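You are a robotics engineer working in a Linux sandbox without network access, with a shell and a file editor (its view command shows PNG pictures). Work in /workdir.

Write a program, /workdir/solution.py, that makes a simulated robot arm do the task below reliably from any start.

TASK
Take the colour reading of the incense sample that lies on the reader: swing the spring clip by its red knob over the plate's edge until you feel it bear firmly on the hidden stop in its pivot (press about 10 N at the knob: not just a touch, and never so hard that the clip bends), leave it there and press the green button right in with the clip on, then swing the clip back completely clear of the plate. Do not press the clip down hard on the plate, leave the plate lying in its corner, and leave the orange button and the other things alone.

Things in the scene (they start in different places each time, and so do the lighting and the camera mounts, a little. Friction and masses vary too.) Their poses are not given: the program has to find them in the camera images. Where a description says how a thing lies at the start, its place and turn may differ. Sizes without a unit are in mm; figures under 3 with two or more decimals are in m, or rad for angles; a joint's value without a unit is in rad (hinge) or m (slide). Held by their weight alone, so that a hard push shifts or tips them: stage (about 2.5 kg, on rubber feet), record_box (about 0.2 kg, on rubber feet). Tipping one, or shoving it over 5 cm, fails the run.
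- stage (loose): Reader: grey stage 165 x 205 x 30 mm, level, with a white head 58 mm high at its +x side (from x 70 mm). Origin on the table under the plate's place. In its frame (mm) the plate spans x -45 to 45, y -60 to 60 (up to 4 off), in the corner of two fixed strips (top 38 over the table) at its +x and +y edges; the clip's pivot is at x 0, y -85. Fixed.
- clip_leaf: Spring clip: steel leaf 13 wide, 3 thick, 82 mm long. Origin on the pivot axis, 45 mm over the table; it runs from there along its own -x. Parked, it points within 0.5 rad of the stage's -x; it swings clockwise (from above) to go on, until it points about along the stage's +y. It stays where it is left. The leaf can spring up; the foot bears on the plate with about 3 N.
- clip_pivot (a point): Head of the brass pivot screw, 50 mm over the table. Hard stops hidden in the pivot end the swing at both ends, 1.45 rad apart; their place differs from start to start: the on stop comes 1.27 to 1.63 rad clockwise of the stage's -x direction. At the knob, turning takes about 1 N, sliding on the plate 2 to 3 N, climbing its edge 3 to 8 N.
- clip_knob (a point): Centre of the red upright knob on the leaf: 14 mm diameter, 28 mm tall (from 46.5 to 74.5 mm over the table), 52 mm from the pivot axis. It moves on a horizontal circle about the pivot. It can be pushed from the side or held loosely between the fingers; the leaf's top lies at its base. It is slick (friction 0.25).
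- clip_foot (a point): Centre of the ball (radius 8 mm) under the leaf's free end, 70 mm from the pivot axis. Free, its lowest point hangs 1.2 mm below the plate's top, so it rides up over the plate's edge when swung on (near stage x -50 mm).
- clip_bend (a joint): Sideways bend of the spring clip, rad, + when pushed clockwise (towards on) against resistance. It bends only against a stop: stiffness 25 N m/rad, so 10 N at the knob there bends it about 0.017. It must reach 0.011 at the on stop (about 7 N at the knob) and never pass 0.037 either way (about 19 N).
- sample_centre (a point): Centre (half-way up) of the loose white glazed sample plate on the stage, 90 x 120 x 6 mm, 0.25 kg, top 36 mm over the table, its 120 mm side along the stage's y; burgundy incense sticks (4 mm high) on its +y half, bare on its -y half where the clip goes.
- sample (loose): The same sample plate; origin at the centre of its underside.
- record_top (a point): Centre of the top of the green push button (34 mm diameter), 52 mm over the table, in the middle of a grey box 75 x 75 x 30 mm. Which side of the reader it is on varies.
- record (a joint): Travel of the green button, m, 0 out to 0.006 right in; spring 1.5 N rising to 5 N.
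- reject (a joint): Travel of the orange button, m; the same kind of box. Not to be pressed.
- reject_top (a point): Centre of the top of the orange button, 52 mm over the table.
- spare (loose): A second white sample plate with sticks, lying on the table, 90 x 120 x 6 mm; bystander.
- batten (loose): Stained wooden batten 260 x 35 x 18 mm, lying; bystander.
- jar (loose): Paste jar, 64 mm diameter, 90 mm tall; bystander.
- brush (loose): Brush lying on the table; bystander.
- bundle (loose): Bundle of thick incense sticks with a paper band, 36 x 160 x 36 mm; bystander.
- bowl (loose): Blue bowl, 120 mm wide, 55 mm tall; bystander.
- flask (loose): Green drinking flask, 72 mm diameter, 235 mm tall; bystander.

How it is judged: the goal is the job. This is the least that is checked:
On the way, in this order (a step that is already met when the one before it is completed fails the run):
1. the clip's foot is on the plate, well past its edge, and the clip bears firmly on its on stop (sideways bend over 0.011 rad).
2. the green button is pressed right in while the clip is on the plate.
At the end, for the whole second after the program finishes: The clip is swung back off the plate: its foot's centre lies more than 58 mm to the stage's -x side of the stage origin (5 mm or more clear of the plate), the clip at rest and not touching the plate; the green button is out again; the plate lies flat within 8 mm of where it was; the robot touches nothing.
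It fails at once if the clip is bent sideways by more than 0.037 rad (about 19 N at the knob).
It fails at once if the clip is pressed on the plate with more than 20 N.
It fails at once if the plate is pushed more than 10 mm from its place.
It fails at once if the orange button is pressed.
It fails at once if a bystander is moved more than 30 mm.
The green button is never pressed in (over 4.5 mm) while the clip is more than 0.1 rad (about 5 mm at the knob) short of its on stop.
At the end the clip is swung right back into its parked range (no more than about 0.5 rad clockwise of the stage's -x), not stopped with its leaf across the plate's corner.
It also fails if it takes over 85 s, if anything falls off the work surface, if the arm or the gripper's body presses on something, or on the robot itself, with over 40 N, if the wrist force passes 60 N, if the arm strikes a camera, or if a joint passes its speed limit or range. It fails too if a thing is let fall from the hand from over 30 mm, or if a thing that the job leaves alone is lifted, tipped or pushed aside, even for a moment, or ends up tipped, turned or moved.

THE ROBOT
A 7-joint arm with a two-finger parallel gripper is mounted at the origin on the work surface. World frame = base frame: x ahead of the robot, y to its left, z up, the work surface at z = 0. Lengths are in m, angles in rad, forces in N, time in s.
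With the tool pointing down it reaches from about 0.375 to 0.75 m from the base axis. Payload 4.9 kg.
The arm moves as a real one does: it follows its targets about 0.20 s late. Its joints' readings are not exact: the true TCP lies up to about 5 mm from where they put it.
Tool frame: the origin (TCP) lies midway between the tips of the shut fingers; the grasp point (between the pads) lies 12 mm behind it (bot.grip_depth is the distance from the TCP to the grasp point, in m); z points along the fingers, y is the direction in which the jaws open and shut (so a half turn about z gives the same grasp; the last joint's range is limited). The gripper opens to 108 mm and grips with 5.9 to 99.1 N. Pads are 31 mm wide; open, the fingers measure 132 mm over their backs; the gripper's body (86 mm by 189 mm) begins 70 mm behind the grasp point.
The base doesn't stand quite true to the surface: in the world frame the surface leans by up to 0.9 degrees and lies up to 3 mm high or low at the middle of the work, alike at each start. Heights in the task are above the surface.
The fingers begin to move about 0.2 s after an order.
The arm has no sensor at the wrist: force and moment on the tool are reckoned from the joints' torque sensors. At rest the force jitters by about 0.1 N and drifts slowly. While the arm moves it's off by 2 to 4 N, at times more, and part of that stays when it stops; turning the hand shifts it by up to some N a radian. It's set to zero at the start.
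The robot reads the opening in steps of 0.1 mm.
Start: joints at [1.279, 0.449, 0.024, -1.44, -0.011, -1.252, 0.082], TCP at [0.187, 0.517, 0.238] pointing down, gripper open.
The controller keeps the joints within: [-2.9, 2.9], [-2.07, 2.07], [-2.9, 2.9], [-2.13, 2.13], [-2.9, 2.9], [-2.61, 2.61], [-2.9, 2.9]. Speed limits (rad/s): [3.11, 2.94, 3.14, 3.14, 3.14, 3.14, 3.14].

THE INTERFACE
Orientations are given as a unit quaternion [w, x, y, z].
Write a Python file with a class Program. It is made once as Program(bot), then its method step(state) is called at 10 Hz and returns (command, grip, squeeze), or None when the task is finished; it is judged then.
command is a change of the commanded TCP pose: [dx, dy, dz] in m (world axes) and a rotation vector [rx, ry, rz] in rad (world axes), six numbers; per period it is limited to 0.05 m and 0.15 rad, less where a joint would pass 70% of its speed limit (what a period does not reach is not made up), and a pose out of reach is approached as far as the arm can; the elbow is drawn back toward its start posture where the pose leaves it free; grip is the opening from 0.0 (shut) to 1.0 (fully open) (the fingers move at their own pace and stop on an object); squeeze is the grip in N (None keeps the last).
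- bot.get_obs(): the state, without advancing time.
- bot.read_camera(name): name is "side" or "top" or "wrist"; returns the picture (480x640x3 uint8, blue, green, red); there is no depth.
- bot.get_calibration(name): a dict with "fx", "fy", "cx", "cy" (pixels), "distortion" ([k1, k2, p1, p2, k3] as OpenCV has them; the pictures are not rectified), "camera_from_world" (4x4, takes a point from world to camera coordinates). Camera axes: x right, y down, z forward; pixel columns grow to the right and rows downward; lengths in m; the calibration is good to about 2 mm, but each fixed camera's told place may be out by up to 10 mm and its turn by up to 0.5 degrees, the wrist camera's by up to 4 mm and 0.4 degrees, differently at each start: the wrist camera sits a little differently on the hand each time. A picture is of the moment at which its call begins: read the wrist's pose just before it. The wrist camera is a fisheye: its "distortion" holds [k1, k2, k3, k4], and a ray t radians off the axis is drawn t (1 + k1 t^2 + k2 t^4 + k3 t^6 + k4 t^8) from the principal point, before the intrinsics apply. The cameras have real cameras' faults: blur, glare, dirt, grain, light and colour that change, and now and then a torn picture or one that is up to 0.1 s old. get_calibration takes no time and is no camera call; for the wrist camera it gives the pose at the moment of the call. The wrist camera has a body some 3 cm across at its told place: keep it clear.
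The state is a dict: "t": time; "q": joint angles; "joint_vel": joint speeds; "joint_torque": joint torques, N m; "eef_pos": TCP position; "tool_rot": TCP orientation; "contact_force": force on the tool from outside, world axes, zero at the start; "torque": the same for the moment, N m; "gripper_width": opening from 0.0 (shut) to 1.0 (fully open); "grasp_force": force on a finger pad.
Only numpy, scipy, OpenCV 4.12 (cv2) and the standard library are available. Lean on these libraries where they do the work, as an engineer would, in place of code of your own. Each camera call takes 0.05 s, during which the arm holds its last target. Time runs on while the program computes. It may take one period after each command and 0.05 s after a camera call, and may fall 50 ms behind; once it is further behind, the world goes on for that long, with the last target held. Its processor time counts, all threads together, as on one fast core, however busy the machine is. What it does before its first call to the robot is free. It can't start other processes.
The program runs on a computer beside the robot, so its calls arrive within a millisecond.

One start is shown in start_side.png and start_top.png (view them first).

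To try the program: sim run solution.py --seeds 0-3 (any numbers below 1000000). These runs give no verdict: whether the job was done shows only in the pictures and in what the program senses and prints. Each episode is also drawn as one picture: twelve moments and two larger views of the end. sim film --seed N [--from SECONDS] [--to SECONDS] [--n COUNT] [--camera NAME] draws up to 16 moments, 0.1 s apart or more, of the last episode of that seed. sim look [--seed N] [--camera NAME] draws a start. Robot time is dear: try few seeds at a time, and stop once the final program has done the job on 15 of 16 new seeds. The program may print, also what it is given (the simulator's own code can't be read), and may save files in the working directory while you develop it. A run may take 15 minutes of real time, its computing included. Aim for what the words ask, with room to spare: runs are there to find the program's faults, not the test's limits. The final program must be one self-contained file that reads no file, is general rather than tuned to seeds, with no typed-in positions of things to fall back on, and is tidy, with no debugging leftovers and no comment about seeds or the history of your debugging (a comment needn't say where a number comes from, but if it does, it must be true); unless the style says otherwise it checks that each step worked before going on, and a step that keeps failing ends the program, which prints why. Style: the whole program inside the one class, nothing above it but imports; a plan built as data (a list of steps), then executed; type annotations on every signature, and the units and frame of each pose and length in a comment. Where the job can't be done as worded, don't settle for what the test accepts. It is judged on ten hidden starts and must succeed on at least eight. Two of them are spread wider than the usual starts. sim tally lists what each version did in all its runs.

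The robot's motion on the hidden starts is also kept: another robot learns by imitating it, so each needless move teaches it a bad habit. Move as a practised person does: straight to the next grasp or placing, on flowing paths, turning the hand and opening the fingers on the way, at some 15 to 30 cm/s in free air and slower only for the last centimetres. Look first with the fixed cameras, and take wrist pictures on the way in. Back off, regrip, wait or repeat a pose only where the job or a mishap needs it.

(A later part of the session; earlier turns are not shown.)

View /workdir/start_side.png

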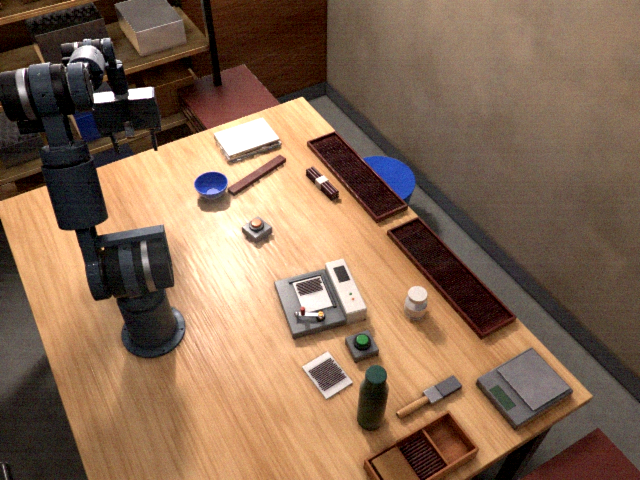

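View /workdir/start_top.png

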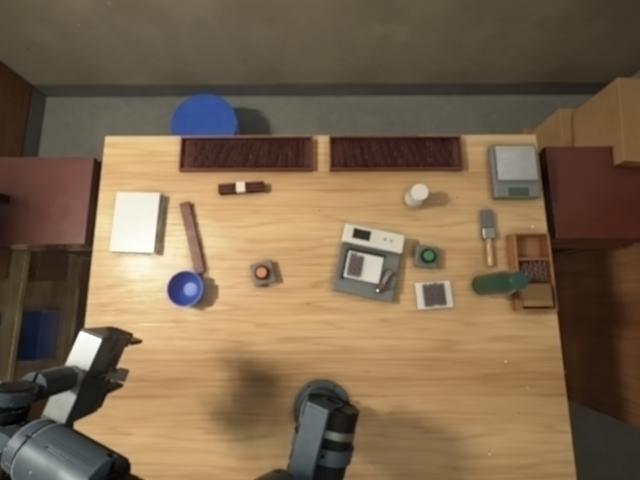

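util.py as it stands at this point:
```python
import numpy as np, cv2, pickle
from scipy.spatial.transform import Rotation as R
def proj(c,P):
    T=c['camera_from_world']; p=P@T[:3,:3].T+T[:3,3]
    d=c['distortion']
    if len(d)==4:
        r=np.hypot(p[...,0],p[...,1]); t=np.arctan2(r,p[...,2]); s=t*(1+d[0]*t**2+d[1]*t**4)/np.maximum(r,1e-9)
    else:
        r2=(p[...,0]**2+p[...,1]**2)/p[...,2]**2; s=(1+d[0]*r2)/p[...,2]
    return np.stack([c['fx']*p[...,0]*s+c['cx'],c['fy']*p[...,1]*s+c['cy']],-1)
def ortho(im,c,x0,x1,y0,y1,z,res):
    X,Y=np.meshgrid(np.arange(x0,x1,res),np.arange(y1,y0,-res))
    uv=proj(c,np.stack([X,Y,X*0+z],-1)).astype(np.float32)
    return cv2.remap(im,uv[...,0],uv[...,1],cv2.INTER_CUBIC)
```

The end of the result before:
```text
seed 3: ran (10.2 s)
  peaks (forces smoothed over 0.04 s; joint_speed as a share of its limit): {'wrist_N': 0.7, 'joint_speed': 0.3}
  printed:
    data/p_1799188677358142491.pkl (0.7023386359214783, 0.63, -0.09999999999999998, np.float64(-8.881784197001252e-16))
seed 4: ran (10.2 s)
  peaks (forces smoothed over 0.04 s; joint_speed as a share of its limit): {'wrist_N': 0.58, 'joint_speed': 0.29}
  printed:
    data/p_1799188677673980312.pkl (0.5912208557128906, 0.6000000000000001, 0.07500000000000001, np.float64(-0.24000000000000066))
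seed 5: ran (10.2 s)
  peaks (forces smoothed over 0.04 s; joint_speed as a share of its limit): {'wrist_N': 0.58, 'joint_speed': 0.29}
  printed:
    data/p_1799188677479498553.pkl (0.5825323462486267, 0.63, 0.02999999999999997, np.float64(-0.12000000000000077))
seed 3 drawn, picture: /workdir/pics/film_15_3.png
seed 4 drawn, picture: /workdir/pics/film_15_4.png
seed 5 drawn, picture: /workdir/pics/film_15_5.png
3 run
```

```bash
cd /workdir; python3 - <<'E'
from util import *
import glob
rows=[];O=[]
for f in sorted(glob.glob('data/p_*')):
    b,log,pics=pickle.load(open(f,'rb'))
    rows.append(np.hstack([pics[i][0] for i in (1,3,4)]))
    O.append(cv2.resize(pics[2][0][60:330,170:450],None,fx=3,fy=3,interpolation=cv2.INTER_CUBIC))
cv2.imwrite('a.png',np.vstack(rows));cv2.imwrite('b.png',np.hstack(O[:2]))
np.set_printoptions(precision=2,suppress=True,linewidth=200)
for st,p,y in log: print(round(st['t'],2),p*1000,(st['eef_pos']-p)*1000,st['contact_force'],round(st['gripper_width']*108,1),st['grasp_force'],st['q'][6].round(2))
E
```

View /workdir/a.png

View /workdir/b.png

```text
0.0 [188.51 515.4  238.24] [-1.12  1.65  0.19] [0. 0. 0.] 108.1 0.0 0.08
0.2 [191.76 510.59 237.68] [-4.34  6.45  0.78] [ 0.08 -0.15  0.04] 108.1 0.0 0.08
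0.3 [197.   502.84 236.79] [-9.31 14.02  1.88] [0.36 0.21 0.72] 108.1 0.0 0.08
0.4 [204.06 492.4  235.59] [-14.69  21.78   2.59] [ 0.97  1.36 -0.76] 108.1 0.0 0.08
0.5 [212.81 479.47 234.1 ] [-19.68  29.07   3.29] [1.75 2.86 0.27] 108.1 0.0 0.09
0.6 [223.07 464.28 232.35] [-24.23  36.04   4.16] [ 2.42  2.4  -0.47] 108.1 0.0 0.09
0.7 [234.71 447.07 230.37] [-28.48  42.55   5.  ] [ 1.44  2.64 -0.29] 108.1 0.0 0.1
0.8 [247.57 428.05 228.18] [-32.34  48.49   5.76] [ 1.91  2.62 -0.59] 108.1 0.0 0.11
0.9 [261.5  407.45 225.81] [-35.75  53.82   6.4 ] [ 3.23  1.98 -0.67] 108.1 0.0 0.11
1.0 [276.34 385.5  223.28] [-38.78  58.52   6.97] [2.17 3.71 0.85] 108.1 0.0 0.12
1.1 [291.94 362.43 220.62] [-41.36  62.59   7.43] [0.1  0.94 0.42] 108.1 0.0 0.13
1.2 [308.16 338.45 217.86] [-43.52  66.02   7.82] [ 0.81  1.88 -1.07] 108.1 0.0 0.14
1.3 [324.83 313.79 215.02] [-45.25  68.79   8.11] [0.3  1.89 0.62] 108.1 0.0 0.14
1.4 [341.8  288.68 212.13] [-46.57  70.89   8.37] [0.26 1.58 1.13] 108.1 0.0 0.15
1.5 [358.93 263.35 209.21] [-47.51  72.32   8.55] [ 1.9   1.2  -0.14] 108.1 0.0 0.15
1.6 [376.06 238.02 206.3 ] [-48.05  73.14   8.68] [0.94 2.21 0.17] 108.1 0.0 0.15
1.7 [393.04 212.91 203.41] [-48.13  73.34   9.08] [ 1.38  3.21 -1.44] 108.1 0.0 0.15
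1.8 [409.71 188.26 200.57] [-47.74  72.89   9.43] [ 0.88  2.33 -0.16] 108.1 0.0 0.14
1.9 [425.92 164.28 197.81] [-47.2   71.57   9.15] [0.74 3.45 0.68] 108.1 0.0 0.14
2.0 [441.53 141.2  195.15] [-46.58  69.35   8.58] [2.51 2.46 0.08] 108.1 0.0 0.13
2.1 [456.37 119.25 192.62] [-44.94  66.88   8.3 ] [-0.07  3.27  1.16] 108.1 0.0 0.13
2.2 [470.3   98.65 190.25] [-42.94  63.67   7.94] [ 0.99  4.12 -0.25] 108.1 0.0 0.13
2.3 [483.15  79.64 188.06] [-40.24  59.8    7.51] [ 0.64  2.34 -0.41] 108.1 0.0 0.13
2.4 [494.79  62.42 186.08] [-37.1   55.26   6.98] [2.2  3.41 0.32] 108.1 0.0 0.13
2.5 [505.06  47.24 184.33] [-33.79  49.93   6.35] [ 2.52  4.05 -1.16] 108.1 0.0 0.13
2.6 [513.8   34.31 182.84] [-29.96  43.57   5.74] [1.59 3.68 1.31] 108.1 0.0 0.14
2.7 [520.87  23.86 181.64] [-25.74  36.55   5.03] [1.53 5.17 0.3 ] 108.1 0.0 0.15
2.8 [526.1   16.12 180.74] [-21.11  29.28   4.12] [3.43 3.84 0.83] 108.1 0.0 0.16
2.9 [529.36  11.31 180.19] [-15.98  21.34   3.17] [1.93 3.19 0.38] 108.1 0.0 0.17
3.0 [530.47   9.65 180.  ] [-10.43  13.25   2.07] [ 2.14  2.35 -0.29] 108.1 0.0 0.18
3.1 [530.47   9.65 180.  ] [-5.36  6.74  1.09] [1.13 3.22 0.79] 108.1 0.0 0.19
3.2 [530.47   9.65 180.  ] [-2.36  2.84  0.41] [ 2.66  3.64 -0.21] 108.1 0.0 0.19
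3.3 [530.47   9.65 180.  ] [-1.01  1.22 -0.02] [2.9  4.24 0.84] 108.1 0.0 0.2
3.4 [530.47   9.65 180.  ] [-0.34  0.84 -0.32] [4.02 4.04 1.09] 108.1 0.0 0.2
3.5 [530.47   9.65 180.  ] [-0.02  0.75 -0.  ] [4.71 3.96 0.92] 108.1 0.0 0.21
3.6 [530.47   9.65 178.6 ] [-0.02  0.5   1.52] [4.78 3.89 1.05] 108.1 0.0 0.21
3.75 [530.47   9.65 174.8 ] [0.04 0.28 5.3 ] [4.48 4.53 1.02] 108.1 0.0 0.22
3.85 [530.47   9.65 169.2 ] [ 0.12  0.09 10.26] [4.02 4.88 1.41] 108.1 0.0 0.22
3.95 [530.47   9.65 162.4 ] [ 0.19  0.06 14.99] [2.46 4.54 1.08] 99.8 0.0 0.23
4.05 [530.47   9.65 155.  ] [ 0.34  0.11 19.  ] [2.88 4.65 0.71] 87.1 0.0 0.23
4.15 [530.47   9.65 147.6 ] [ 0.31  0.07 20.81] [1.48 3.11 1.61] 73.9 0.0 0.23
4.25 [530.47   9.65 140.8 ] [ 0.17  0.02 20.62] [3.28 3.09 0.55] 60.8 0.0 0.23
4.35 [530.47   9.65 135.2 ] [ 0.07  0.02 18.85] [2.33 2.61 0.69] 47.4 0.0 0.23
4.45 [530.47   9.65 131.4 ] [ 0.02 -0.03 15.54] [1.81 4.52 0.  ] 35.5 0.0 0.24
4.55 [530.47   9.65 130.  ] [-0.03 -0.06 10.57] [ 2.28  4.28 -0.31] 32.8 0.0 0.24
4.65 [530.47   9.65 130.  ] [-0.08 -0.02  5.51] [2.59 4.02 0.1 ] 32.5 0.0 0.24
4.75 [530.47   9.65 130.  ] [-0.08 -0.03  2.3 ] [2.11 4.12 1.12] 32.5 0.0 0.24
4.85 [530.47   9.65 130.  ] [-0.02 -0.04  0.83] [2.3  3.33 1.07] 32.3 0.0 0.24
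4.95 [530.47   9.65 130.  ] [-0.07 -0.05 -0.12] [2.55 4.13 0.73] 32.3 0.0 0.25
5.05 [530.47   9.65 130.  ] [-0.1  -0.01 -0.41] [2.72 4.38 0.3 ] 32.3 0.0 0.25
5.15 [530.47   9.65 127.41] [ 0.01 -0.01  2.39] [ 2.39  4.82 -0.11] 32.3 0.0 0.25
5.3 [530.47   9.65 120.93] [0.1  0.06 9.02] [2.78 4.43 0.69] 32.3 0.0 0.26
5.4 [530.47   9.65 112.5 ] [ 0.3  -0.02 16.58] [2.63 5.38 0.75] 32.3 0.0 0.26
5.5 [530.47   9.65 104.07] [ 0.61  0.04 22.  ] [2.86 3.92 1.71] 32.3 0.0 0.26
5.6 [530.47   9.65  97.59] [ 0.46  0.08 21.95] [ 1.46  4.71 -0.8 ] 32.3 0.0 0.26
5.7 [530.47   9.65  95.  ] [ 0.12  0.04 16.37] [2.98 4.14 0.33] 32.3 0.0 0.26
5.8 [530.47   9.65  95.  ] [-0.16 -0.02  8.72] [ 1.59  4.43 -0.86] 32.3 0.0 0.26
5.9 [530.47   9.65  95.  ] [-0.3  -0.06  3.49] [1.42 4.23 0.59] 32.3 0.0 0.26
6.0 [530.47   9.65  95.  ] [-0.18 -0.06  1.19] [ 1.57  3.88 -0.22] 32.3 0.0 0.26
6.1 [530.47   9.65  95.  ] [ 0.03 -0.02  0.47] [ 2.33  3.91 -0.67] 32.3 0.0 0.27
6.2 [530.47   9.65  95.  ] [-0.02 -0.04 -0.07] [ 2.65  3.66 -0.78] 32.3 0.0 0.27
6.3 [530.47   9.65  95.  ] [-0.1  -0.01 -0.36] [2.49 3.37 0.27] 32.3 0.0 0.27
6.45 [530.47   9.65  95.  ] [-0.01  0.03 -0.16] [2.32 3.33 0.4 ] 32.3 0.0 0.27
6.55 [530.47   9.65  95.  ] [ 0.07  0.04 -0.01] [2.   3.18 0.93] 32.3 0.0 0.28
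6.65 [530.47   9.65  95.  ] [ 0.02 -0.08  0.03] [2.45 1.94 0.84] 24.2 0.0 0.3
6.75 [530.47   9.65  95.  ] [-0.12 -0.3   0.35] [4.15 2.92 1.22] 11.5 0.0 0.32
6.85 [530.47   9.65  95.  ] [ 0.21 -0.41  0.58] [3.57 3.51 0.35] 1.8 0.0 0.37
6.95 [530.47   9.65  95.  ] [ 0.19 -0.36  0.55] [2.29 3.57 0.97] 0.4 0.0 0.42
7.05 [530.47   9.65  95.  ] [ 0.13 -0.37  0.49] [2.22 4.34 0.61] 0.4 0.0 0.48
7.15 [530.47   9.65  95.  ] [ 0.14 -0.36  0.48] [3.47 3.4  0.17] 0.4 0.0 0.55
7.25 [530.47   9.65  95.  ] [ 0.13 -0.37  0.47] [3.73 5.01 0.4 ] 0.4 0.0 0.63
7.35 [530.47   9.65  95.  ] [ 0.11 -0.38  0.44] [ 3.15  5.94 -0.11] 0.4 0.0 0.72
7.45 [530.47   9.65  95.  ] [ 0.09 -0.38  0.43] [ 2.75  3.82 -1.15] 0.4 0.0 0.81
7.55 [530.47   9.65  95.  ] [ 0.09 -0.4   0.4 ] [3.49 4.89 0.99] 0.4 0.0 0.9
7.65 [530.47   9.65  95.  ] [ 0.07 -0.4   0.39] [ 3.02  4.31 -0.97] 0.4 0.0 0.99
7.75 [530.47   9.65  95.  ] [ 0.06 -0.4   0.38] [ 4.9   5.95 -0.61] 0.4 0.0 1.08
7.85 [530.47   9.65  95.  ] [ 0.08 -0.42  0.38] [ 5.31  5.04 -0.1 ] 0.4 0.0 1.17
7.95 [530.47   9.65  95.  ] [ 0.06 -0.44  0.36] [4.45 6.11 0.54] 0.4 0.0 1.25
8.05 [530.47   9.65  95.  ] [ 0.08 -0.46  0.37] [ 4.71  5.05 -0.67] 0.4 0.0 1.32
8.15 [530.47   9.65  95.  ] [ 0.07 -0.47  0.36] [ 5.4   4.82 -0.35] 0.4 0.0 1.39
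8.25 [530.47   9.65  95.  ] [ 0.08 -0.48  0.36] [5.57 5.72 0.95] 0.4 0.0 1.44
8.35 [530.47   9.65  95.  ] [ 0.05 -0.47  0.34] [4.8  5.11 0.48] 0.4 0.0 1.49
8.45 [530.47   9.65  95.  ] [ 0.16 -0.22  0.12] [ 4.7   4.88 -0.71] 0.4 0.0 1.52
8.55 [530.47   9.65  95.  ] [ 0.05  0.14 -0.13] [ 5.87  4.51 -0.91] 0.4 0.0 1.53
8.65 [530.47   9.65  95.  ] [-0.01  0.19 -0.14] [ 5.6   3.32 -0.65] 0.4 0.0 1.54
8.75 [530.47   9.65  95.  ] [0.05 0.05 0.01] [ 5.31  2.93 -0.98] 0.4 0.0 1.55
8.85 [530.47   9.65  95.  ] [ 0.05 -0.02  0.06] [ 5.28  2.58 -0.84] 0.4 0.0 1.56
```

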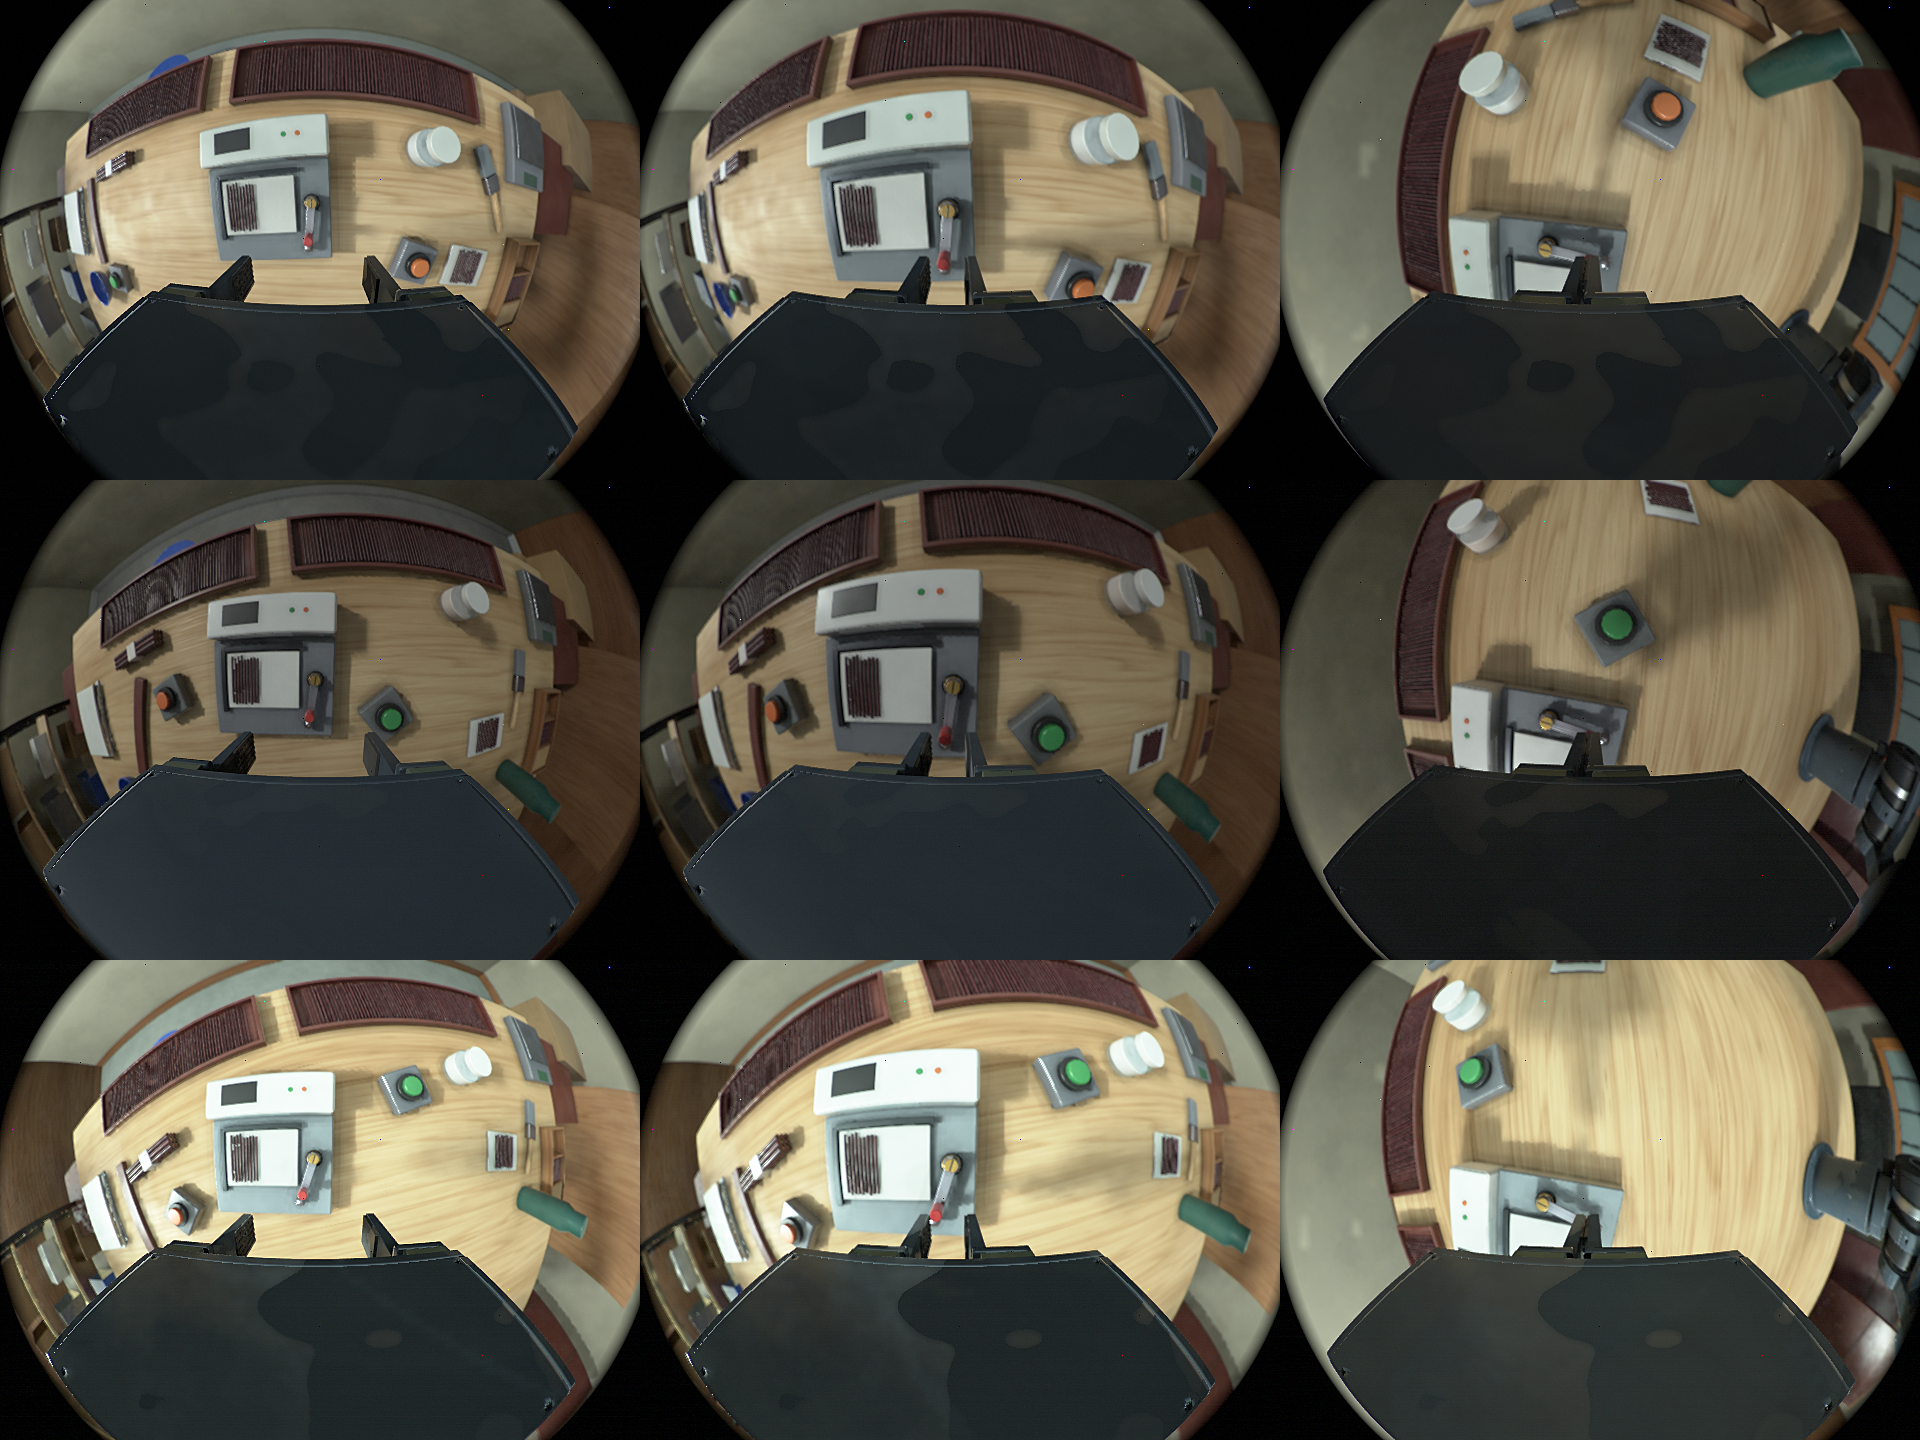

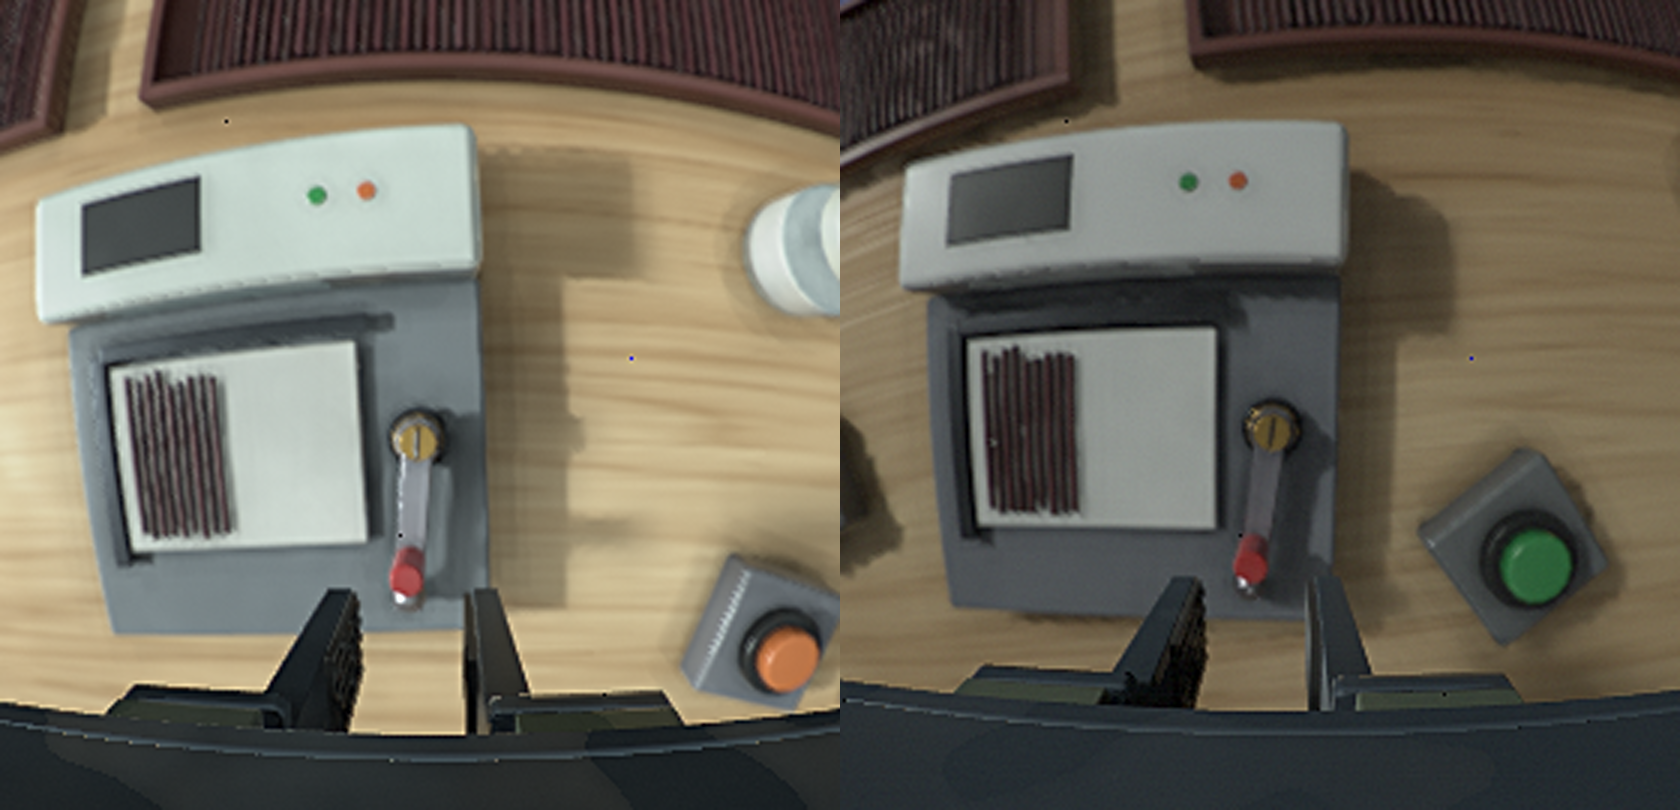

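```bash
cd /workdir; python3 - <<'E'
from util import *
import glob
f=sorted(glob.glob('data/p_*'))[0]
b,log,pics=pickle.load(open(f,'rb'))
im,c,st=pics[2]
L=[]
for z in (.03,.058):
    o=ortho(im,c,b[1]-.12,b[1]+.16,b[2]-.14,b[2]+.11,z,1/3000)[:750,:840]
    for k in range(0,840,60): o[::6,k]=(0,0,255); cv2.putText(o,str(k//3-120),(k,12),0,.4,(0,0,255))
    for k in range(30,750,60): o[k,::6]=(0,0,255); cv2.putText(o,str(110-k//3),(0,k),0,.4,(0,0,255))
    L.append(o)
cv2.imwrite('a.png',np.hstack(L))
L=[]
for i in range(8):
    d=pickle.load(open(f'data/s{i}.pkl','rb'));st=d['st'];c=d['wrist'][1]
    Rt=R.from_quat(st['tool_rot'],scalar_first=True)
    o=cv2.resize(d['wrist'][0][0][245:320,190:420],None,fx=4,fy=4,interpolation=cv2.INTER_CUBIC)
    o=(255*(o/255)**.6).astype(np.uint8)
    P=np.array([[x,y,z] for x in(-.0155,.0155) for y in(-.054,.054) for z in (0,-.024)])
    for u in proj(c,Rt.apply(P)+st['eef_pos']): cv2.circle(o,tuple(((u-[190,245]+.5)*4).astype(int)),2,(0,0,255),-1)
    L.append(o)
cv2.imwrite('b.png',np.hstack([np.vstack(L[:4]),np.vstack(L[4:])]))
E
sim film --seed 3 --from 6 --to 9 --n 4
```

View /workdir/a.png

View /workdir/b.png

View /workdir/pics/film_15_3.png

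```text
picture: /workdir/pics/part_0_3.png
```

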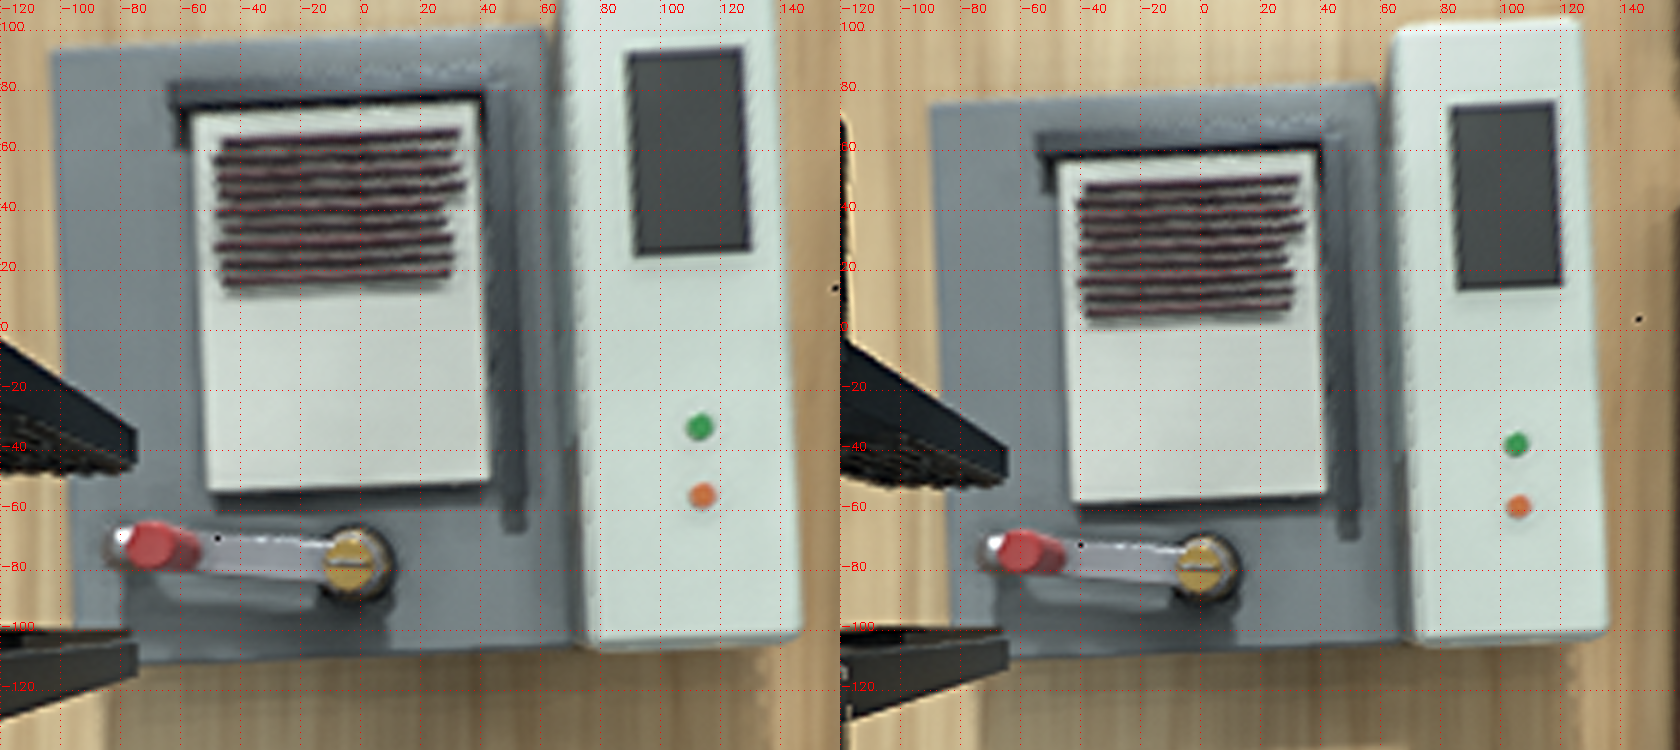

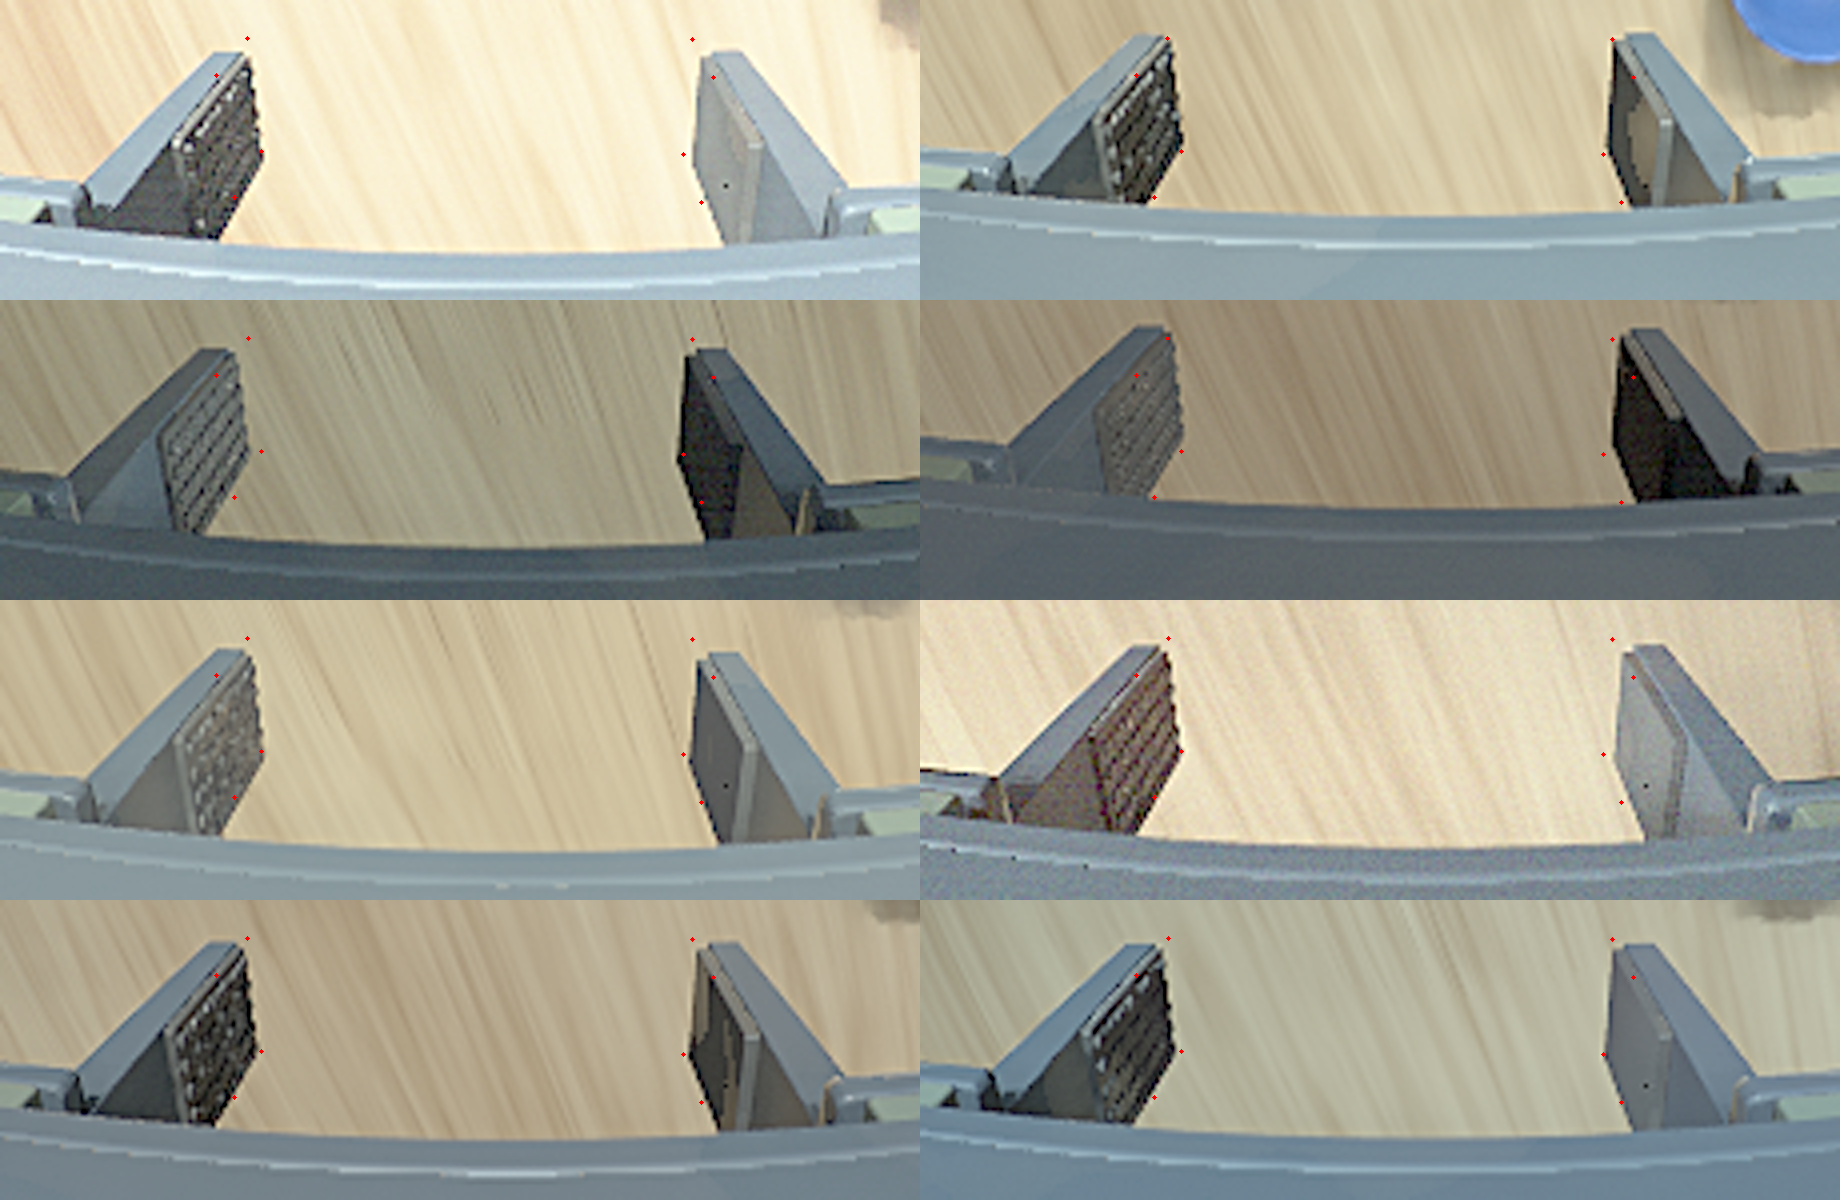

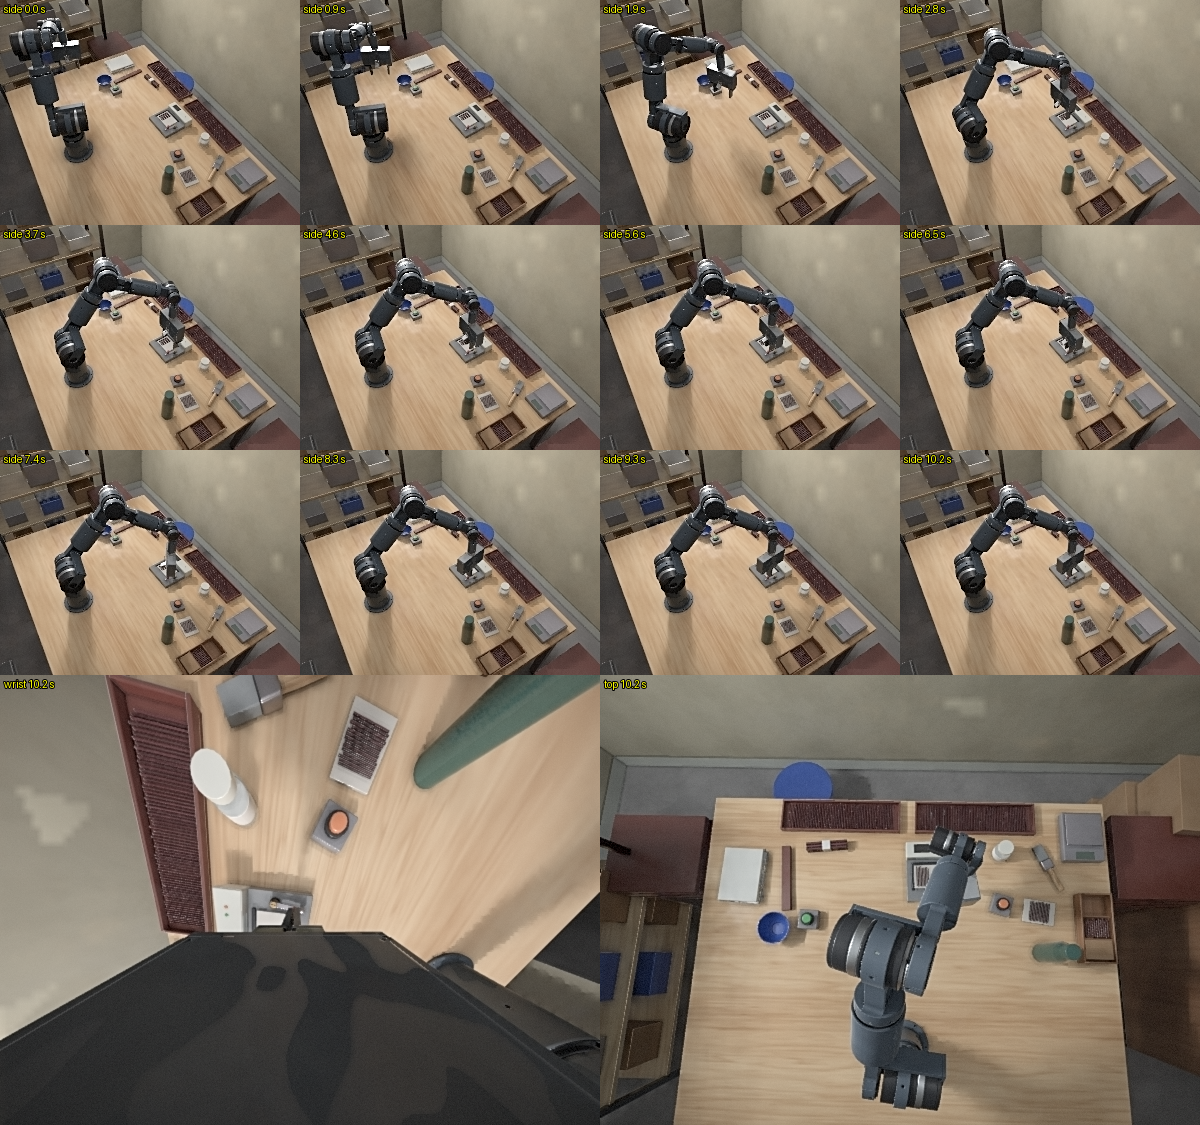

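```bash
cd /workdir; cat > fit.py <<'E'
from util import *
import glob,time
from scipy.optimize import least_squares
np.set_printoptions(precision=2,suppress=True,linewidth=200)
def fit(maps,c,edges,place,x0,reach):
    A=[];D=[];ch=[];ids=[]
    for k,(a,b,m) in enumerate(edges):
        a=np.array(a)/1e3;b=np.array(b)/1e3
        for u in np.linspace(.12,.88,10): A.append(a+(b-a)*u);D.append((b-a)*.01);ch.append(m);ids.append(k)
    A,D,ch,ids=map(np.array,(A,D,ch,ids)); x=np.array(x0,float)
    for r in reach:
        uv=proj(c,place(x,A)); t=proj(c,place(x,A+D))-uv; t/=np.linalg.norm(t,axis=1)[:,None]; n=np.c_[-t[:,1],t[:,0]]
        s=np.arange(-r-1,r+1.01,.125); g=(uv[:,None]+n[:,None]*s[:,None]).astype(np.float32)
        pr=cv2.remap(maps,g,None,cv2.INTER_CUBIC)[np.arange(len(A)),:,ch]
        gr=pr[:,16:]-pr[:,:-16]; off=s[8:-8][gr.argmax(1)]
        f=lambda x:((proj(c,place(x,A))-uv)*n).sum(1)-off
        x=least_squares(f,x,loss='cauchy',f_scale=.7,x_scale='jac').x
    r=-f(x)
    return x,np.array([np.median(r[ids==k]) for k in range(len(edges))])
def maps(im):
    l=cv2.GaussianBlur(im.astype(np.float32),(0,0),.7)+10
    return np.dstack([np.log(l[...,2]/l[...,0]),l[...,2],-l[...,2]])
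E=[((-95,90,30),(-95,-115,30),0),((-95,-115,30),(70,-115,30),0),((60,90,30),(-95,90,30),0),
((70,-115,57),(135,-115,57),0),((135,-115,57),(135,90,57),0),((135,90,57),(70,90,57),0),
((90,15,58),(124,15,58),1),((124,15,58),(124,75,58),1),((124,75,58),(90,75,58),1),((90,75,58),(90,15,58),1),
((-45,-60,36),(45,-60,36),2),((45,-60,36),(45,60,36),2),((45,60,36),(-45,60,36),2),((-45,60,36),(-45,-60,36),2)]
sc=[(88,10,59),(122,10,59),(122,70,59),(88,70,59)]
E[6:10]=[(sc[i],sc[(i+1)%4],1) for i in range(4)]
place=lambda x,P:R.from_euler('z',x[3]).apply(P)+x[:3]
for f in sorted(glob.glob('data/p_*')):
    b,log,pics=pickle.load(open(f,'rb'))
    for im,c,st in pics[1:4]:
        t=time.time();x,r=fit(maps(im),c,E,place,[b[1],b[2],0,b[3]],(10,4,4))
        p=place(x,np.array([0,-.085,.05]));o=ortho(maps(im)[...,0].copy(),c,p[0]-.012,p[0]+.0121,p[1]-.0121,p[1]+.012,p[2],.0005);m=o>(o.max()+np.median(o))/2;yy,xx=np.nonzero(m)
        print(x*1000,r,np.array([xx.mean()-24,24-yy.mean()])/2,round(time.time()-t,3))
F=[]
for s in (1,-1):
    P=[(-15,54,-24),(-15,54,0),(15,54,0),(15.5,56,0),(15.5,62,0),(15.5,66,-50)]
    for i in (0,1,3,4):
        a,b=np.array(P[i])*[1,s,1],np.array(P[i+1])*[1,s,1]
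        F.append((b,a,1) if s>0 else (a,b,1))
X=[]
for i in range(12):
    d=pickle.load(open(f'data/s{i}.pkl','rb'));st=d['st'];Rt=R.from_quat(st['tool_rot'],scalar_first=True)
    x,r=fit(maps(d['wrist'][0][0]),d['wrist'][1],F,lambda x,P:Rt.apply(P+x)+st['eef_pos'],[0,0,0],(7,3,2));print(x*1000,r);X.append(np.r_[x*1000,r])
print(np.mean(X,0))
E
python3 fit.py
```

```text
[625.66 -93.54   4.93  37.02] [-0.92  0.14 -0.58  0.02 -0.09  0.11  4.02  0.54 -4.02 -0.1  -0.11 -0.21  0.61  0.39] [ 0.92 -1.21] 0.028
[625.64 -93.75   5.65  37.76] [-1.23  0.13 -0.76  0.07 -0.25  0.06 -1.85  0.56 -3.95 -0.05 -0.14 -0.16  0.49  0.26] [ 0.89 -1.4 ] 0.02
[625.71 -93.83   5.93  38.28] [-1.27  0.12 -0.84  0.18 -0.37 -0.02 -4.04  0.75 -3.95 -0.12 -0.02 -0.14  0.47  0.29] [ 0.68 -1.2 ] 0.023
[ 635.     29.77    1.42 -141.82] [-0.6  -0.02 -0.67 -0.07  0.1   0.06  4.    0.62 -4.    0.07 -0.03 -0.14  0.64  0.45] [-0.08 -0.84] 0.021
[ 634.89   29.72    2.06 -141.67] [-0.94 -0.01 -0.87  0.14 -0.01 -0.07 -3.62  0.75 -4.01  0.12 -0.01 -0.01  0.57  0.5 ] [ 0.28 -0.49] 0.019
[ 634.87   29.86    2.45 -141.61] [-1.29 -0.11 -1.17  0.04 -0.12 -0.08 -2.48  0.92 -4.09  0.2   0.02  0.05  0.45  0.34] [-0.01 -0.96] 0.019
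[ 607.4    75.92   -0.51 -258.97] [-0.14  0.06 -0.13  0.14 -0.38  0.6   4.02 -0.   -4.02  0.18  0.    0.37  0.74 -0.01] [-0.95 -0.78] 0.016
[ 607.47   75.78    0.24 -256.5 ] [-0.44  0.13 -0.23  0.42 -0.82  0.41 -3.22 -0.03 -3.96  0.11  0.    0.41  0.69 -0.01] [-1.01 -0.83] 0.015
[ 607.7    75.69    0.35 -256.33] [-0.44  0.12 -0.13  0.37 -1.01  0.37 -0.75 -0.01 -4.    0.26  0.06  0.37  0.68  0.  ] [-0.96 -0.69] 0.015
[-1.56  1.58 -4.17] [ 0.01  0.34  0.08  0.8  -0.25  0.08 -0.36 -0.19]
[-0.98 -2.14 -3.53] [-0.01  0.23 -0.02  0.75 -0.29  0.25 -0.4  -0.02]
[-2.17  1.18 -1.95] [ 0.2   0.02 -0.36  0.62 -0.26  0.25  0.02  0.14]
[ 0.85  0.51 -4.5 ] [ 0.05  0.23 -0.07  0.83 -0.13  0.05 -0.25 -0.05]
[1.27 0.65 0.37] [ 0.04  0.24  0.14  0.84 -0.12  0.08 -0.42 -0.18]
[ 3.57  1.48 -1.05] [ 0.05  0.12 -0.37  0.45 -0.37  0.32  0.    0.05]
[ 0.42  1.65 -5.34] [ 0.08  0.26  0.1   0.84 -0.18  0.13 -0.4  -0.21]
[ 0.29 -0.41 -3.87] [ 0.01  0.26 -0.01  0.85 -0.11  0.08 -0.38 -0.02]
[-0.33 -0.81 -3.41] [ 0.21  0.01 -0.65  0.72 -0.24  0.3   0.1   0.11]
[ 0.74  2.22 -3.24] [ 0.01  0.12 -0.21  0.18 -0.25  0.17 -0.02  0.12]
[-1.72 -2.15 -0.83] [ 0.    0.25 -0.01  0.93 -0.25  0.18 -0.39 -0.13]
[-2.51  1.98 -1.28] [ 0.13  0.08 -0.37  0.62 -0.12  0.27  0.01  0.18]
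[-0.18  0.48 -2.73  0.07  0.18 -0.15  0.7  -0.22  0.18 -0.21 -0.02]
```

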